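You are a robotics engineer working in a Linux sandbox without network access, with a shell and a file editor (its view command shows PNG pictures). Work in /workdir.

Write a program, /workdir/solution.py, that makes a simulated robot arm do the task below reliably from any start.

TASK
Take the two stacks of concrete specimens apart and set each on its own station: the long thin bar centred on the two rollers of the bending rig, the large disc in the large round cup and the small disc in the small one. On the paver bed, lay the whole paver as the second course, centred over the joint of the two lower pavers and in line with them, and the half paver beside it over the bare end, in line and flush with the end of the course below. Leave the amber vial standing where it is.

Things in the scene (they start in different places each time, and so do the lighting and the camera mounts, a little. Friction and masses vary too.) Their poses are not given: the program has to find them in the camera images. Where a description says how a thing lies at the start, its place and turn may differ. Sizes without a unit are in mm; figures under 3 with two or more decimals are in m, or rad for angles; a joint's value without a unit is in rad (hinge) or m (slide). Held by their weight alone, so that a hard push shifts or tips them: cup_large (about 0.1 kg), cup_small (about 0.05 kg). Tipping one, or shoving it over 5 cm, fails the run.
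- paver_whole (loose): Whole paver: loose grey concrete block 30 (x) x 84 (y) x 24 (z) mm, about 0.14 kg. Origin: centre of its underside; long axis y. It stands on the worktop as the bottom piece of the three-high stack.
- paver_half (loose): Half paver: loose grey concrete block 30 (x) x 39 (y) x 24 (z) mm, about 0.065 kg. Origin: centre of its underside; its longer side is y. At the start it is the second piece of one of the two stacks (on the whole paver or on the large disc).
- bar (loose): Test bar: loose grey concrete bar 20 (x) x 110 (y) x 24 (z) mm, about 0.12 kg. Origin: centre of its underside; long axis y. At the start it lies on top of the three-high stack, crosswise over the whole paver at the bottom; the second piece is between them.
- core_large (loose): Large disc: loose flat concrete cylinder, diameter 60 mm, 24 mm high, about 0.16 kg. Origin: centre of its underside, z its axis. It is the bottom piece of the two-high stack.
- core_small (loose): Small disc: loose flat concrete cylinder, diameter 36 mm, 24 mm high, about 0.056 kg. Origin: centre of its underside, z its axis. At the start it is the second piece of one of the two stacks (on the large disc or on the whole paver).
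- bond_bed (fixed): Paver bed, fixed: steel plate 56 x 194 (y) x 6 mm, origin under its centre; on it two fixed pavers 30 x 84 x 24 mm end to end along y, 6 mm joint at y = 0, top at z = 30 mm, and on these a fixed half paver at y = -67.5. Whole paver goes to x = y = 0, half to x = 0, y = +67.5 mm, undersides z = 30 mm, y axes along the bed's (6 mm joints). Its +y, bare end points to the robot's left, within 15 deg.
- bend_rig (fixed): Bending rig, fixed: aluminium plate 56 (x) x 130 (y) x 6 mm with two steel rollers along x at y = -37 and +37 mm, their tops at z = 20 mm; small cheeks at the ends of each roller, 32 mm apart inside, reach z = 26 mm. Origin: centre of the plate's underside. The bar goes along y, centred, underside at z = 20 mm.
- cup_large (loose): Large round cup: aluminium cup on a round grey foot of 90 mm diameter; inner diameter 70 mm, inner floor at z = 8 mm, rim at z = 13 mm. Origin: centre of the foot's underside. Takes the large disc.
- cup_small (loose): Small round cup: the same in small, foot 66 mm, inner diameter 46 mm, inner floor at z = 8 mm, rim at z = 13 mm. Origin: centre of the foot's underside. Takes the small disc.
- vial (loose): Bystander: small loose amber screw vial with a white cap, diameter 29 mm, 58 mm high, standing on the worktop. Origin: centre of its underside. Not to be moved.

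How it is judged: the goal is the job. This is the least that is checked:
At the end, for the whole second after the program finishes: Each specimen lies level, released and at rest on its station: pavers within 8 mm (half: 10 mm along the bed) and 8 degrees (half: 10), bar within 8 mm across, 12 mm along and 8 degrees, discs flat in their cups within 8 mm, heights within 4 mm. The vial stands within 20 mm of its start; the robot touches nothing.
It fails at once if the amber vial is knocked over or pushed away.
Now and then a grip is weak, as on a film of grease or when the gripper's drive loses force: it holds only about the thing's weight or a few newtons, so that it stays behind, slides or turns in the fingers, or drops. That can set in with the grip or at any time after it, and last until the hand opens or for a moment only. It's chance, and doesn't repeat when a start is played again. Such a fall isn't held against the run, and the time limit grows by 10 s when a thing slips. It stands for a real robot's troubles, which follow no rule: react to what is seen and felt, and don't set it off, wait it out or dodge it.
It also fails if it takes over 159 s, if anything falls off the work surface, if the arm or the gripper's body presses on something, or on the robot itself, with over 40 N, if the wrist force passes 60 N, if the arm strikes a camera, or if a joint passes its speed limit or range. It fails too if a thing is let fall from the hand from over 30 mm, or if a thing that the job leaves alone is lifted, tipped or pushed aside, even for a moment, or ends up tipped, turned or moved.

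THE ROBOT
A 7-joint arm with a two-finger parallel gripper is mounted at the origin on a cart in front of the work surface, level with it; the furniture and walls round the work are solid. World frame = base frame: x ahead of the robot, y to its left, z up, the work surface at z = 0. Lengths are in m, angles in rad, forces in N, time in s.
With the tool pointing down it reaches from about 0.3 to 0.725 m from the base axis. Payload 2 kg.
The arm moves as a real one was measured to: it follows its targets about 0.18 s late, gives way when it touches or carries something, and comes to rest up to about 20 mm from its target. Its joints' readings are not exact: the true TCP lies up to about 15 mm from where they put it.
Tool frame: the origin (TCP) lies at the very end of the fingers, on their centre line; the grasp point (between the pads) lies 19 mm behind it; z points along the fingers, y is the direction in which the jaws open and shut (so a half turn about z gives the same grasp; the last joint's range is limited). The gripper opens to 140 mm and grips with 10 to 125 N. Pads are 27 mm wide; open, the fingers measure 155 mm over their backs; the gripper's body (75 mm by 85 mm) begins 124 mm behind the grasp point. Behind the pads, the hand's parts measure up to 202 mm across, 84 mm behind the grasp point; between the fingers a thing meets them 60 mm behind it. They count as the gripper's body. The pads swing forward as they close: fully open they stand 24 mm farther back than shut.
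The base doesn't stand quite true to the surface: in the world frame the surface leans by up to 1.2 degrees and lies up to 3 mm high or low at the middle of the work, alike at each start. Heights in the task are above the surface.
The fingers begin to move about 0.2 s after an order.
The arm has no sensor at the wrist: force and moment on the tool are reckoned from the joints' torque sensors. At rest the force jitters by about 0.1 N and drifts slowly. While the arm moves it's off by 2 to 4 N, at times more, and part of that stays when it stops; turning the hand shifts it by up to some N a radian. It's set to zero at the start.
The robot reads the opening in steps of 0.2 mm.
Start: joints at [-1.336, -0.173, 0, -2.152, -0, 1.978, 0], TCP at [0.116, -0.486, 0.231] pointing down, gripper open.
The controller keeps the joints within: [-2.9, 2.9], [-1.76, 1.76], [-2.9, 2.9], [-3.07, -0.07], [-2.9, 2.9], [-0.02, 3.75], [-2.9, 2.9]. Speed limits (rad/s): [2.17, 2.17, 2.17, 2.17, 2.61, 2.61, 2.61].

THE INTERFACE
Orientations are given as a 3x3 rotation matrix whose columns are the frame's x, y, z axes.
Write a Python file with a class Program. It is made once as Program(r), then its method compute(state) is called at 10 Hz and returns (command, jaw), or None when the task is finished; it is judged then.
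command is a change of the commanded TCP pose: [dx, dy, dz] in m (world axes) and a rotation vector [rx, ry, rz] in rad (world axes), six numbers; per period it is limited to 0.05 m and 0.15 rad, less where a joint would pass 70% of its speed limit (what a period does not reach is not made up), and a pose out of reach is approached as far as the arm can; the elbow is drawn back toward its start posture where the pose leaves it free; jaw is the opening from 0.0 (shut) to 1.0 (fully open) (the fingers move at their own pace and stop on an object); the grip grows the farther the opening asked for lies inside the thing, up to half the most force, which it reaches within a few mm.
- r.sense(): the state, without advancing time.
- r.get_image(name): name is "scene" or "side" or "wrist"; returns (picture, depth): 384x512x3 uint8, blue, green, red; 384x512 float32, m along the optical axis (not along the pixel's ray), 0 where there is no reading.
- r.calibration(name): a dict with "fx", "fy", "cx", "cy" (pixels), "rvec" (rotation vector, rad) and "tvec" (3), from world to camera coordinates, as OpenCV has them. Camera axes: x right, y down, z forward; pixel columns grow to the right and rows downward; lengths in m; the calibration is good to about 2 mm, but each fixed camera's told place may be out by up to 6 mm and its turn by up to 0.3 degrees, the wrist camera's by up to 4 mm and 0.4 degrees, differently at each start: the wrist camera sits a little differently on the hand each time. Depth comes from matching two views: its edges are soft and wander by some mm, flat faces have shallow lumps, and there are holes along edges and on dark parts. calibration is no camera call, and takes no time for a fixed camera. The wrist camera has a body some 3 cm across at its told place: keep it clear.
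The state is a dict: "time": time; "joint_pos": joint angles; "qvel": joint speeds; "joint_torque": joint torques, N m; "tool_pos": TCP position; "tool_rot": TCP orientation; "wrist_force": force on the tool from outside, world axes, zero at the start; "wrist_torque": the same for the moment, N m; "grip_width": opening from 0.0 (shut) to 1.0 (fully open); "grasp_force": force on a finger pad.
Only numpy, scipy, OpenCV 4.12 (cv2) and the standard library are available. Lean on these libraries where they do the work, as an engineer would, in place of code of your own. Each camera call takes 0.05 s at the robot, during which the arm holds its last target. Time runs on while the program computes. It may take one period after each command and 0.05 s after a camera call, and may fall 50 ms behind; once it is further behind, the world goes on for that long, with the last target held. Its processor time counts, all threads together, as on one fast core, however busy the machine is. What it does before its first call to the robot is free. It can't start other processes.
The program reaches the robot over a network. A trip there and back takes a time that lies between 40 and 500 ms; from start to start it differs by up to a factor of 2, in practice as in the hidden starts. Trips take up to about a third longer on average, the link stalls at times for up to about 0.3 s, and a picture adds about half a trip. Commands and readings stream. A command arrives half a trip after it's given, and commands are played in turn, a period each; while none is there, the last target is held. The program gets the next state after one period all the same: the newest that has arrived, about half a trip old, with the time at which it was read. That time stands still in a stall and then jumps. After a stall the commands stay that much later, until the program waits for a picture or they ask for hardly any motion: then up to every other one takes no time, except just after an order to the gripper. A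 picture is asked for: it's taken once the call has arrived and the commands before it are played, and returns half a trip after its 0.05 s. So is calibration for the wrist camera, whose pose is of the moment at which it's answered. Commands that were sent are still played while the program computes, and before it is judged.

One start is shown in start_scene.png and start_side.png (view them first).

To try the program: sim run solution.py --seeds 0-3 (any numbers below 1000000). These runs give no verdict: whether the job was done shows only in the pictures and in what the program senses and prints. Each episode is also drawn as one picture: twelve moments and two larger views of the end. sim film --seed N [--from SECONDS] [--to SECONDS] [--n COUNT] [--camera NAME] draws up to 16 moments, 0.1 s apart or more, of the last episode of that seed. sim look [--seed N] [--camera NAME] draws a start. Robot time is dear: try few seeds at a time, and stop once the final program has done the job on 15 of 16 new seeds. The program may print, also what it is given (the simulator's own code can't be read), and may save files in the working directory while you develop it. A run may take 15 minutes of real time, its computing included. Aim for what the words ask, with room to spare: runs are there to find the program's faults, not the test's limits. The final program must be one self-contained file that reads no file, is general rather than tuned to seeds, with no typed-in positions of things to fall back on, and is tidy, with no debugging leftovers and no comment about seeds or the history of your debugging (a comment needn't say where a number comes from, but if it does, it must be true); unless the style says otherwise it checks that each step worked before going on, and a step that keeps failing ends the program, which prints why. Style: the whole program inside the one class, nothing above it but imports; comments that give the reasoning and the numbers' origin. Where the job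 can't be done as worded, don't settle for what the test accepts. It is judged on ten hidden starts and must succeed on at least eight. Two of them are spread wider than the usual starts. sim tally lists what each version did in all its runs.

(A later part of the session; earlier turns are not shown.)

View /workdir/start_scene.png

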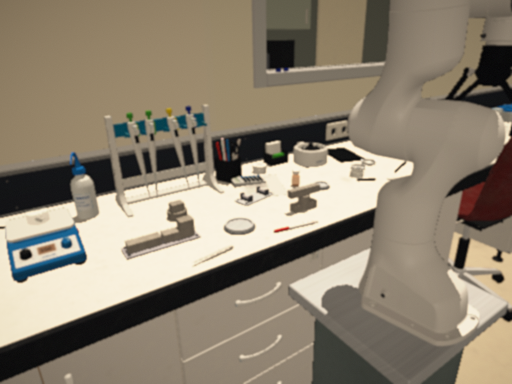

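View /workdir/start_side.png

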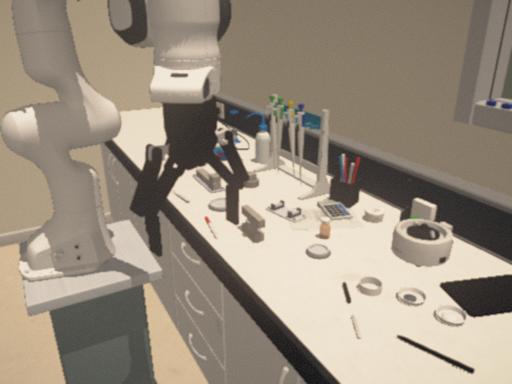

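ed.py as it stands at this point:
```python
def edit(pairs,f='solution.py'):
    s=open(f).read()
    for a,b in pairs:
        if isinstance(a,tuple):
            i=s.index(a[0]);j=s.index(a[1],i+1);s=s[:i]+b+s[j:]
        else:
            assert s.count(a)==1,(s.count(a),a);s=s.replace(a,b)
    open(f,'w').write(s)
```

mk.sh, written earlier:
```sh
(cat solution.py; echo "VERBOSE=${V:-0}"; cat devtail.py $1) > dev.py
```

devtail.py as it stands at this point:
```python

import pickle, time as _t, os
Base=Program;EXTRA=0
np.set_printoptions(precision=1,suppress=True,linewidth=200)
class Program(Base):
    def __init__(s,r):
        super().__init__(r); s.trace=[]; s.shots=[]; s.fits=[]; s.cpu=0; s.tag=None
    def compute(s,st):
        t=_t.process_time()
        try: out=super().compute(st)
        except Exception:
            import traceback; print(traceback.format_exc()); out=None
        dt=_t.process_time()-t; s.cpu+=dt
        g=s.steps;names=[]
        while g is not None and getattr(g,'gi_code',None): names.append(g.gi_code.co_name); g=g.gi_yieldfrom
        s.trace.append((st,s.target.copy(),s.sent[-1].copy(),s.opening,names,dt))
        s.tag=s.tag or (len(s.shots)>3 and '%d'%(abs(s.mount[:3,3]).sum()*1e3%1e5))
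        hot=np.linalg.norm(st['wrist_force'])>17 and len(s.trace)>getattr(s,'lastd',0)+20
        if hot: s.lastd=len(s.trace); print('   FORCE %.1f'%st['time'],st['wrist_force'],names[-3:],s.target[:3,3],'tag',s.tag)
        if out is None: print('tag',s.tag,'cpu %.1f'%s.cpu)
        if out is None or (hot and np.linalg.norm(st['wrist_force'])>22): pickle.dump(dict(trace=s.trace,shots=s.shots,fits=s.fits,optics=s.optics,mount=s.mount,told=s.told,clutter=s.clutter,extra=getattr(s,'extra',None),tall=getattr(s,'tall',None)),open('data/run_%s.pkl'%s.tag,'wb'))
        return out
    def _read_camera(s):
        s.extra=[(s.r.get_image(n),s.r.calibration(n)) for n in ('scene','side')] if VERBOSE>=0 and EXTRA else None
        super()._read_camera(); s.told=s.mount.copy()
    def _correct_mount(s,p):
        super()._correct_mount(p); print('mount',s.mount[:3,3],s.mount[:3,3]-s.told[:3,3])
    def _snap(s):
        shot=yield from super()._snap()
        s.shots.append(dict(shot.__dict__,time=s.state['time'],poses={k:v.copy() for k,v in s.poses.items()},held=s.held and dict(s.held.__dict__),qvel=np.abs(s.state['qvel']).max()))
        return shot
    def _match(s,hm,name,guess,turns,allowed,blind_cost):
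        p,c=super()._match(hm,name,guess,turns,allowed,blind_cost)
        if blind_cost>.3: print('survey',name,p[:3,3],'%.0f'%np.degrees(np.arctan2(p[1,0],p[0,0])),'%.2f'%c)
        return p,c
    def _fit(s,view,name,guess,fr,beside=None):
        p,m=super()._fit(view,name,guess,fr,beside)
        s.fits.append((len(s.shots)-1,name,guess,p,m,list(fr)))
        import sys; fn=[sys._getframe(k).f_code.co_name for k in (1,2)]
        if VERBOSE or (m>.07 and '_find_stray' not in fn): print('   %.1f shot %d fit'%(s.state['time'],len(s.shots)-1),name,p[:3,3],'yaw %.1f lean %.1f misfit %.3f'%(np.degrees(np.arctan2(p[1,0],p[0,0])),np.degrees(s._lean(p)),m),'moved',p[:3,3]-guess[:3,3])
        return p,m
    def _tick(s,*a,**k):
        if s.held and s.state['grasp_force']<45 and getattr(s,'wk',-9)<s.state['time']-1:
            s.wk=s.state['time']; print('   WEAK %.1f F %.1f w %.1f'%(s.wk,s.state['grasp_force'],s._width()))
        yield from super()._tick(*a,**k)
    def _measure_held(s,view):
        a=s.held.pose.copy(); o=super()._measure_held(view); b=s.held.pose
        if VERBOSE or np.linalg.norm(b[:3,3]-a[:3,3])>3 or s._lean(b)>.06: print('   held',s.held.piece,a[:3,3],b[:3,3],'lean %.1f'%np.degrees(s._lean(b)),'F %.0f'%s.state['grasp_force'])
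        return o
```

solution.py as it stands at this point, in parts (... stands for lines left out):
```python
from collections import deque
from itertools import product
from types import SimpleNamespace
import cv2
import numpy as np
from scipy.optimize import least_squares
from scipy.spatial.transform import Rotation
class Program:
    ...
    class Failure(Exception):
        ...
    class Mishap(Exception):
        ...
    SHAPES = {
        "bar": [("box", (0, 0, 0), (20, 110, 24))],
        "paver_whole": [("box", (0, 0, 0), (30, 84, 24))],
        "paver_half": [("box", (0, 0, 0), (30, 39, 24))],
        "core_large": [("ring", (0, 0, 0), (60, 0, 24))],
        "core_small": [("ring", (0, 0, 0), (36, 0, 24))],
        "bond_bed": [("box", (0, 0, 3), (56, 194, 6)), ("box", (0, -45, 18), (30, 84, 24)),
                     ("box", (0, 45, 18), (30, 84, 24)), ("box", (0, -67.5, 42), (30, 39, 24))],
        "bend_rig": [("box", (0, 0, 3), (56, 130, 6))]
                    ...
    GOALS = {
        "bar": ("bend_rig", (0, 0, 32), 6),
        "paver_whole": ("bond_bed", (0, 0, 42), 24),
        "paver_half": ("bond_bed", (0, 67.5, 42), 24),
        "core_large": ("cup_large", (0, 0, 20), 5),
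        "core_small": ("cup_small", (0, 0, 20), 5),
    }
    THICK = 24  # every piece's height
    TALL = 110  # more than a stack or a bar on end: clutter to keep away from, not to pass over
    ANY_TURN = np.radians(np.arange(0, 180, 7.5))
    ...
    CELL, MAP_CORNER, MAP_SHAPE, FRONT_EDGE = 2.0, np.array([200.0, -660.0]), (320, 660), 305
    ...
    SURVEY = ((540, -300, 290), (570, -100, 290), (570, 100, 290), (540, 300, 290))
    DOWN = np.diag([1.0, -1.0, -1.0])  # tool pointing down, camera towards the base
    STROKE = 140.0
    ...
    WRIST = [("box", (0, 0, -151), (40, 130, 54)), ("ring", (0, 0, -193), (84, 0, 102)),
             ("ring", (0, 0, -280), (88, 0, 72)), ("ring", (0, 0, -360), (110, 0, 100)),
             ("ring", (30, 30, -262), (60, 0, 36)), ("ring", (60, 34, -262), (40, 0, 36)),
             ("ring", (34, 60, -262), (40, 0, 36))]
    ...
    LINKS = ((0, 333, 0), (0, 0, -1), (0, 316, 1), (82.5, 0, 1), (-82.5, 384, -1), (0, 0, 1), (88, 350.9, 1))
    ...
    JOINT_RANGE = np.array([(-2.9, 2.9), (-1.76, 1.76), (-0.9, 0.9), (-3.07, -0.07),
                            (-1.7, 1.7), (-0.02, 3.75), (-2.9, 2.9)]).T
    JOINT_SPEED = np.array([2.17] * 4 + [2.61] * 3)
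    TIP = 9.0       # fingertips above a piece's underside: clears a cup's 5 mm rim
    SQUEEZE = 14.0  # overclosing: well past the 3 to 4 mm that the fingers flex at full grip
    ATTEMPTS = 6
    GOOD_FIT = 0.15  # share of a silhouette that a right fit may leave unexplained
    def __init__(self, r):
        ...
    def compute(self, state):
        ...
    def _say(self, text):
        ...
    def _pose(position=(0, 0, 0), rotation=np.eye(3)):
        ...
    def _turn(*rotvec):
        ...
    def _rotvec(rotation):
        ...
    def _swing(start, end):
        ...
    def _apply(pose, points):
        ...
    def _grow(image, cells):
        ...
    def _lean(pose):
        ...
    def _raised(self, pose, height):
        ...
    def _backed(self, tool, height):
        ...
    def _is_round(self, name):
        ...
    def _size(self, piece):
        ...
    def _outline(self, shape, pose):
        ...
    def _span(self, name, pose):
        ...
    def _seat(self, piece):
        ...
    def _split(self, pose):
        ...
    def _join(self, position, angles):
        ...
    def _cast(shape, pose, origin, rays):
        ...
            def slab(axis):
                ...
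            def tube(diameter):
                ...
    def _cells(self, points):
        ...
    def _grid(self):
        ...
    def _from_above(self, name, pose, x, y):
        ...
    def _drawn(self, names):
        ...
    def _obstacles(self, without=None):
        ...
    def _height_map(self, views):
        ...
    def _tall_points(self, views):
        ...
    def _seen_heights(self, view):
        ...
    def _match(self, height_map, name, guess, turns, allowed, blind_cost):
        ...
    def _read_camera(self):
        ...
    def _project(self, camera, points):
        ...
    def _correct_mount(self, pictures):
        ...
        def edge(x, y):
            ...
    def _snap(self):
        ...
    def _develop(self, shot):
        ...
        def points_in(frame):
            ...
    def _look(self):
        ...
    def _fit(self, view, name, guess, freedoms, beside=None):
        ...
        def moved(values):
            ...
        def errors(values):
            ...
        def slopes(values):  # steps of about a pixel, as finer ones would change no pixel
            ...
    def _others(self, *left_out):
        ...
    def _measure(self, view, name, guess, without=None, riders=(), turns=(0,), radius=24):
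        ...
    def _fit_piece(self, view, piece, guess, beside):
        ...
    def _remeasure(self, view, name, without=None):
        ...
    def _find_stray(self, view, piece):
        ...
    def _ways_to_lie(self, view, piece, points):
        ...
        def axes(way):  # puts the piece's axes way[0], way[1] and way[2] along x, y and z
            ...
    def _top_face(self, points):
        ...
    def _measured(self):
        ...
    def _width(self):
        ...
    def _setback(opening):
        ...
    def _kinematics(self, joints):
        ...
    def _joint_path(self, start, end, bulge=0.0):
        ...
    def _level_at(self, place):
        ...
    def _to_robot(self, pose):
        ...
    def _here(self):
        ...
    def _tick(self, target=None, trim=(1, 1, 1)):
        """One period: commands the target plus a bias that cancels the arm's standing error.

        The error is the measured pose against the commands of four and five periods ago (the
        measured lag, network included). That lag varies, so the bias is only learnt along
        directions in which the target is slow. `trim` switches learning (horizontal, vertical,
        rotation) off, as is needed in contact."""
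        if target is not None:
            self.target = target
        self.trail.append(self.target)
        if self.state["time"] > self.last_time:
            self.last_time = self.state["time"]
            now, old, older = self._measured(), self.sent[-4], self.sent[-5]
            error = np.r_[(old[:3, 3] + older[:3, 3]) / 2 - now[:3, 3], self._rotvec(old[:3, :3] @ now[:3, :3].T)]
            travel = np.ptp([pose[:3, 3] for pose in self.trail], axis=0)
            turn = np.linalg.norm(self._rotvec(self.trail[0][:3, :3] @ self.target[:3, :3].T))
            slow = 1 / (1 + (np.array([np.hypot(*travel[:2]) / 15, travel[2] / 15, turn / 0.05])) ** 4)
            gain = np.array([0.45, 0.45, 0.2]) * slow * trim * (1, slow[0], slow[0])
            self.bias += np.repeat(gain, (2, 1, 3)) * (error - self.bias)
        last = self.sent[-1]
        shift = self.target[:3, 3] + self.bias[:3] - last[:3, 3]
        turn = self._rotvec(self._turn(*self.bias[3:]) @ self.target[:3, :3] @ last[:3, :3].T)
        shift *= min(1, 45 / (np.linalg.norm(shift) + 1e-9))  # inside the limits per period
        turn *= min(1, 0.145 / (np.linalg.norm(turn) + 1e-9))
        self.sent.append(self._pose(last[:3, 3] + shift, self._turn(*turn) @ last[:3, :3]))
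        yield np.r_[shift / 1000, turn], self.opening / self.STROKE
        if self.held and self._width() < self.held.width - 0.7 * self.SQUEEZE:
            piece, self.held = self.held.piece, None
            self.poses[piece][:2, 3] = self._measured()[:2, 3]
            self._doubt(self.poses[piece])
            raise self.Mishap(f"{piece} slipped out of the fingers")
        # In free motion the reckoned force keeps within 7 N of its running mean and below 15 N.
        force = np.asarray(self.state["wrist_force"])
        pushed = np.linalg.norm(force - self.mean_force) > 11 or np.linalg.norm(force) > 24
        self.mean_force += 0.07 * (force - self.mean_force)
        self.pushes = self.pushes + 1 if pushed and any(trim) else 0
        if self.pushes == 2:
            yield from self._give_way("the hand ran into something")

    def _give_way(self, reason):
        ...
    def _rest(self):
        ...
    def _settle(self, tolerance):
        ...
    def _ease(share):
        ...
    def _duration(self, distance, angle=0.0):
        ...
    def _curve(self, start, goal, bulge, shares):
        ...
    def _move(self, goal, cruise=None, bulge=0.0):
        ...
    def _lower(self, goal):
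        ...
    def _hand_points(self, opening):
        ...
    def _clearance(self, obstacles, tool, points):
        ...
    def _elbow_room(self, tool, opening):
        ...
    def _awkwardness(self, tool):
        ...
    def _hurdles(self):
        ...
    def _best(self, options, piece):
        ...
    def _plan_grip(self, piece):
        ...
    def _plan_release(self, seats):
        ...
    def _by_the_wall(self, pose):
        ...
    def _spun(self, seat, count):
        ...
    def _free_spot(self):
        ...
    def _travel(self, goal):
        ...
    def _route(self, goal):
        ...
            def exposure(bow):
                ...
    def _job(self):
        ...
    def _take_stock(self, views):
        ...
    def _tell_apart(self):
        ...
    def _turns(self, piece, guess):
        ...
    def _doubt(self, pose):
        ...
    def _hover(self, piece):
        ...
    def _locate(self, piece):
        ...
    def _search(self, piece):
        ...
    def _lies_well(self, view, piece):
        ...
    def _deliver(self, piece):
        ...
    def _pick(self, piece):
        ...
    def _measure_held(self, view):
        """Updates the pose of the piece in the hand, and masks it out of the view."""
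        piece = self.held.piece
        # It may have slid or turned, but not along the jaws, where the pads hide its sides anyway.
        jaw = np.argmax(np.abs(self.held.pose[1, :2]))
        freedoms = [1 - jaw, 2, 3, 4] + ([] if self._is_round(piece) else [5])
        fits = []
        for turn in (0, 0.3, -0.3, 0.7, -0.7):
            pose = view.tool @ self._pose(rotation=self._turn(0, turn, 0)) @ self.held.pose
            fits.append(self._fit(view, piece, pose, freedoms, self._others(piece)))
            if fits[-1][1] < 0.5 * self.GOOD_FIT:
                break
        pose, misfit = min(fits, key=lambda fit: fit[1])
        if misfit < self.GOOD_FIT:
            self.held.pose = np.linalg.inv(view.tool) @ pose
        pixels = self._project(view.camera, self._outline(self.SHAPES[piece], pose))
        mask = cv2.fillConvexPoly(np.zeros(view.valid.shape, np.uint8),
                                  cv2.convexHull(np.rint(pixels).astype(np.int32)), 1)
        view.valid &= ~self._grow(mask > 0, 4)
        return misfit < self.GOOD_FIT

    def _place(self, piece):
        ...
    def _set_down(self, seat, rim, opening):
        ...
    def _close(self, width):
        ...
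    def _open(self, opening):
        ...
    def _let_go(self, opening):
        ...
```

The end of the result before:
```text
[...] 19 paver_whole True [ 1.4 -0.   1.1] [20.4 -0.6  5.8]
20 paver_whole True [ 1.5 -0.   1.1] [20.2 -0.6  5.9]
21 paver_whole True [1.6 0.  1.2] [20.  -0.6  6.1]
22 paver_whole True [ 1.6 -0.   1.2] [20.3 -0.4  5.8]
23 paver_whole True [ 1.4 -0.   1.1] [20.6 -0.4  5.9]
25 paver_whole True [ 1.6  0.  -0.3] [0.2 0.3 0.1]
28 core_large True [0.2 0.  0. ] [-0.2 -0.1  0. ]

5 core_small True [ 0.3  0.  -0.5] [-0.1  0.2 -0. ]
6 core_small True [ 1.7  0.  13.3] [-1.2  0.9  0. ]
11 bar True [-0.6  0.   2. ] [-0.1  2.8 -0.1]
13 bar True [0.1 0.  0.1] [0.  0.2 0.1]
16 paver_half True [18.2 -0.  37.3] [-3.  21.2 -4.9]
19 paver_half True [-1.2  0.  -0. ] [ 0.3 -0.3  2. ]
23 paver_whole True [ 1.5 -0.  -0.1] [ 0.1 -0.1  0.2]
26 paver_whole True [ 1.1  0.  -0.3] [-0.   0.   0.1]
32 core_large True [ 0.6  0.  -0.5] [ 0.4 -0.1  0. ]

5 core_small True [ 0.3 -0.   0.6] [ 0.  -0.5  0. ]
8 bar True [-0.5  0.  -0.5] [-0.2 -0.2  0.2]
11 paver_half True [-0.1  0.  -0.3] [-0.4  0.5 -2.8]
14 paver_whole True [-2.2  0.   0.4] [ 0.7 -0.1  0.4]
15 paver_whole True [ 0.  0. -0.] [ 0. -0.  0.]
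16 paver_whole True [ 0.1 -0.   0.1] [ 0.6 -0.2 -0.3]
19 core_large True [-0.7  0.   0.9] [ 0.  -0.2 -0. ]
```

```bash
cd /workdir; python3 - <<'E'
from ed import edit
edit([('''            self.held.pose = np.linalg.inv(view.tool) @ pose
''','''            self.held.pose = np.linalg.inv(view.tool) @ pose
            # Under 4 degrees out of square with the pads is the fit's noise.
            axis = self.held.pose[:3, jaw]
            if not self._is_round(piece) and abs(axis[1]) > np.cos(0.07):
                self.held.pose[:3, :3] = self._swing(axis, (0, np.sign(axis[1]), 0)) @ self.held.pose[:3, :3]
'''),('keeps within 7 N of its running mean and below 15 N','keeps within 7 N of its running mean and below about 15 N')])
edit([("s.tag=s.tag or (len(s.shots)>3","s.tag=s.tag or (len(s.shots)>4"),
("    def _measure_held","""    def _lower(s,goal):
        if s._lean(goal)>.04: print('   tilt %.1f'%s.state['time'],np.degrees(s._split(goal)),goal[:3,3],'room %.0f'%s._elbow_room(goal,60))
        return (yield from super()._lower(goal))
    def _measure_held"""),("'_find_stray' not in fn","'_find_stray' not in fn and '_tell_apart' not in fn+[sys._getframe(k).f_code.co_name for k in (3,4)]")],'devtail.py')
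E
sh mk.sh; sim run dev.py --seeds 6; sim run dev.py --seeds 3; sim run dev.py --seeds 5
```

```text
seed 6: ran (113.22 s, 4.37 s of it while the program computed)
  peaks (forces smoothed over 0.04 s; joint_speed as a share of its limit): {'wrist_N': 10.24, 'joint_speed': 0.38}
  printed:
    mount [ -82.3  -12.4 -219.1] [-0.8  1.   5.3]
    survey bond_bed [598. -50.   0.] -5 0.08
    survey bar [658. 208.  60.] 0 0.28
    survey bend_rig [ 526. -250.    0.] 172 0.07
    survey vial [486.  40.   0.] 0 0.20
    survey core_large [ 616. -312.   12.] 0 0.05
    survey cup_large [490. 252.   0.] 0 0.02
    survey cup_small [ 382. -446.    0.] 0 0.02
    [ 34.3 s] paver_half is off its seat by -1.2, -1.4, -0.5 mm, lean 0.0, twist 2.8 deg
       tilt 37.9 [  0.  -16.7 -90.8] [653.6 215.6  56.5] room 23
       44.8 shot 9 fit bar [ 518.7 -236.9   57. ] yaw -8.4 lean 3.6 misfit 0.071 moved [ 0.4  2.3 -0.7]
       held bar [ 0.3  0.  -0.4] [-2.1  0.2  0.3] lean 13.5 F 58
       tilt 46.4 [ -0.9 -13.4 -94.1] [ 527.1 -241.6   31.3] room inf
    [ 49.2 s] bar is off its seat by 2.8, -2.7, -0.4 mm, lean 0.0, twist 1.4 deg
       tilt 54.9 [ 0. -8. -0.] [653.1 214.1  31.7] room 20
       held core_small [-0.8  0.  -1.6] [-0.6  0.  -2. ] lean 7.4 F 64
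       tilt 64.3 [-0.6 -7.4  0. ] [ 382.2 -437.8   17.1] room inf
    [ 67.0 s] core_small is off its seat by 0.8, -1.3, -0.4 mm, lean 0.0, twist 0.0 deg
       tilt 74.6 [  0.  -11.9  81.4] [653.4 215.3   8.2] room 20
       held paver_whole [ 0.1  0.  -2.5] [ 1.7  0.1 -2.8] lean 10.8 F 60
       tilt 79.9 [  1.5 -10.7  88.9] [597.1 -39.9  44.1] room 69
       tilt 81.6 [  1.5 -10.7  88.9] [597.1 -39.9  38.1] room 69
    [ 83.7 s] paver_whole met something before it was down
    [ 94.5 s] paver_whole is off its seat by 0.2, -0.9, -0.6 mm, lean 0.0, twist 1.0 deg
    [111.8 s] core_large is off its seat by 2.0, -1.4, -0.3 mm, lean 0.0, twist 0.0 deg
    [111.8 s] all five pieces were seen lying on their stations
    tag 13895 cpu 5.2
seed 6 drawn, picture: /workdir/pics/film_17_6.png
1 run
seed 3: ran (103.67 s, 3.61 s of it while the program computed)
  peaks (forces smoothed over 0.04 s; joint_speed as a share of its limit): {'wrist_N': 9.93, 'joint_speed': 0.59}
  printed:
    mount [ -81.7  -13.7 -220.2] [-0.2 -0.2  4.2]
    survey bond_bed [500. 290.   0.] 0 0.04
    survey bar [ 442. -178.   60.] 7 0.20
    survey bend_rig [618. -16.   0.] 172 0.08
    survey vial [ 590. -238.    0.] 0 0.13
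    survey core_large [566. 104.  12.] 0 0.06
    survey cup_large [ 542. -374.    0.] 0 0.02
    survey cup_small [646. 230.   0.] 0 0.03
       tilt 27.8 [ 1.  -9.  90.1] [640.9 238.7  18.7] room 28
    [ 31.2 s] core_small is off its seat by 0.2, 0.3, -0.6 mm, lean 0.0, twist 0.0 deg
       WEAK 39.4 F 27.2 w 18.6
       WEAK 40.5 F 26.5 w 18.6
       WEAK 41.5 F 26.5 w 18.6
       WEAK 42.6 F 26.5 w 18.6
       WEAK 43.7 F 26.5 w 18.6
       WEAK 44.7 F 26.5 w 18.6
       WEAK 45.8 F 26.5 w 18.6
    [ 47.6 s] bar is off its seat by 1.0, 1.5, -0.6 mm, lean 0.0, twist 0.4 deg
    [ 65.4 s] paver_half is off its seat by 0.3, -2.7, -0.3 mm, lean 0.0, twist 0.9 deg
       WEAK 73.7 F 29.1 w 28.4
       held paver_whole [ 0.   0.  -2.3] [0.5 0.  2. ] lean 1.1 F 68
    [ 87.4 s] paver_whole is off its seat by 0.8, -0.6, -0.4 mm, lean 0.0, twist 1.1 deg
    [102.2 s] core_large is off its seat by 1.2, 0.5, -0.6 mm, lean 0.0, twist 0.0 deg
    [102.2 s] all five pieces were seen lying on their stations
    tag 15636 cpu 4.5
seed 3 drawn, picture: /workdir/pics/film_18_3.png
1 run
seed 5: ran (90.57 s, 3.32 s of it while the program computed)
  peaks (forces smoothed over 0.04 s; joint_speed as a share of its limit): {'wrist_N': 10.68, 'joint_speed': 0.5}
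  printed:
    mount [ -79.1  -12.5 -223.6] [2.4 1.  0.9]
    survey bond_bed [614. 108.   0.] -5 0.07
    survey bar [546. 254.  60.] 172 0.09
    survey bend_rig [510. -60.   0.] 165 0.08
    survey vial [618. 254.   0.] 0 0.11
    survey core_large [ 500. -296.   12.] 0 0.04
    survey cup_large [496. 106.   0.] 0 0.03
    survey cup_small [ 622. -252.    0.] 0 0.03
    [ 30.7 s] core_small is off its seat by -0.3, -1.7, -0.6 mm, lean 0.0, twist 0.0 deg
    [ 46.5 s] bar is off its seat by -1.8, 0.0, -0.5 mm, lean 0.0, twist 0.5 deg
       tilt 54.8 [-1.  -6.1 89.1] [619.8 185.8  46.6] room 32
       tilt 56.7 [-1.  -6.1 89.1] [619.8 185.8  40.6] room 33
    [ 59.7 s] paver_half is off its seat by 1.0, 1.1, -0.3 mm, lean 0.0, twist 1.2 deg
       tilt 67.9 [-0.3 -3.  84.2] [613.3 117.   46.9] room 25
       tilt 69.5 [-0.3 -3.  84.2] [613.3 117.   40.9] room 26
    [ 72.1 s] paver_whole is off its seat by 1.8, 0.4, -0.5 mm, lean 0.0, twist 0.6 deg
    [ 89.1 s] core_large is off its seat by 0.2, -1.3, -0.5 mm, lean 0.0, twist 0.0 deg
    [ 89.1 s] all five pieces were seen lying on their stations
    tag 15214 cpu 4.4
seed 5 drawn, picture: /workdir/pics/film_19_5.png
1 run
```

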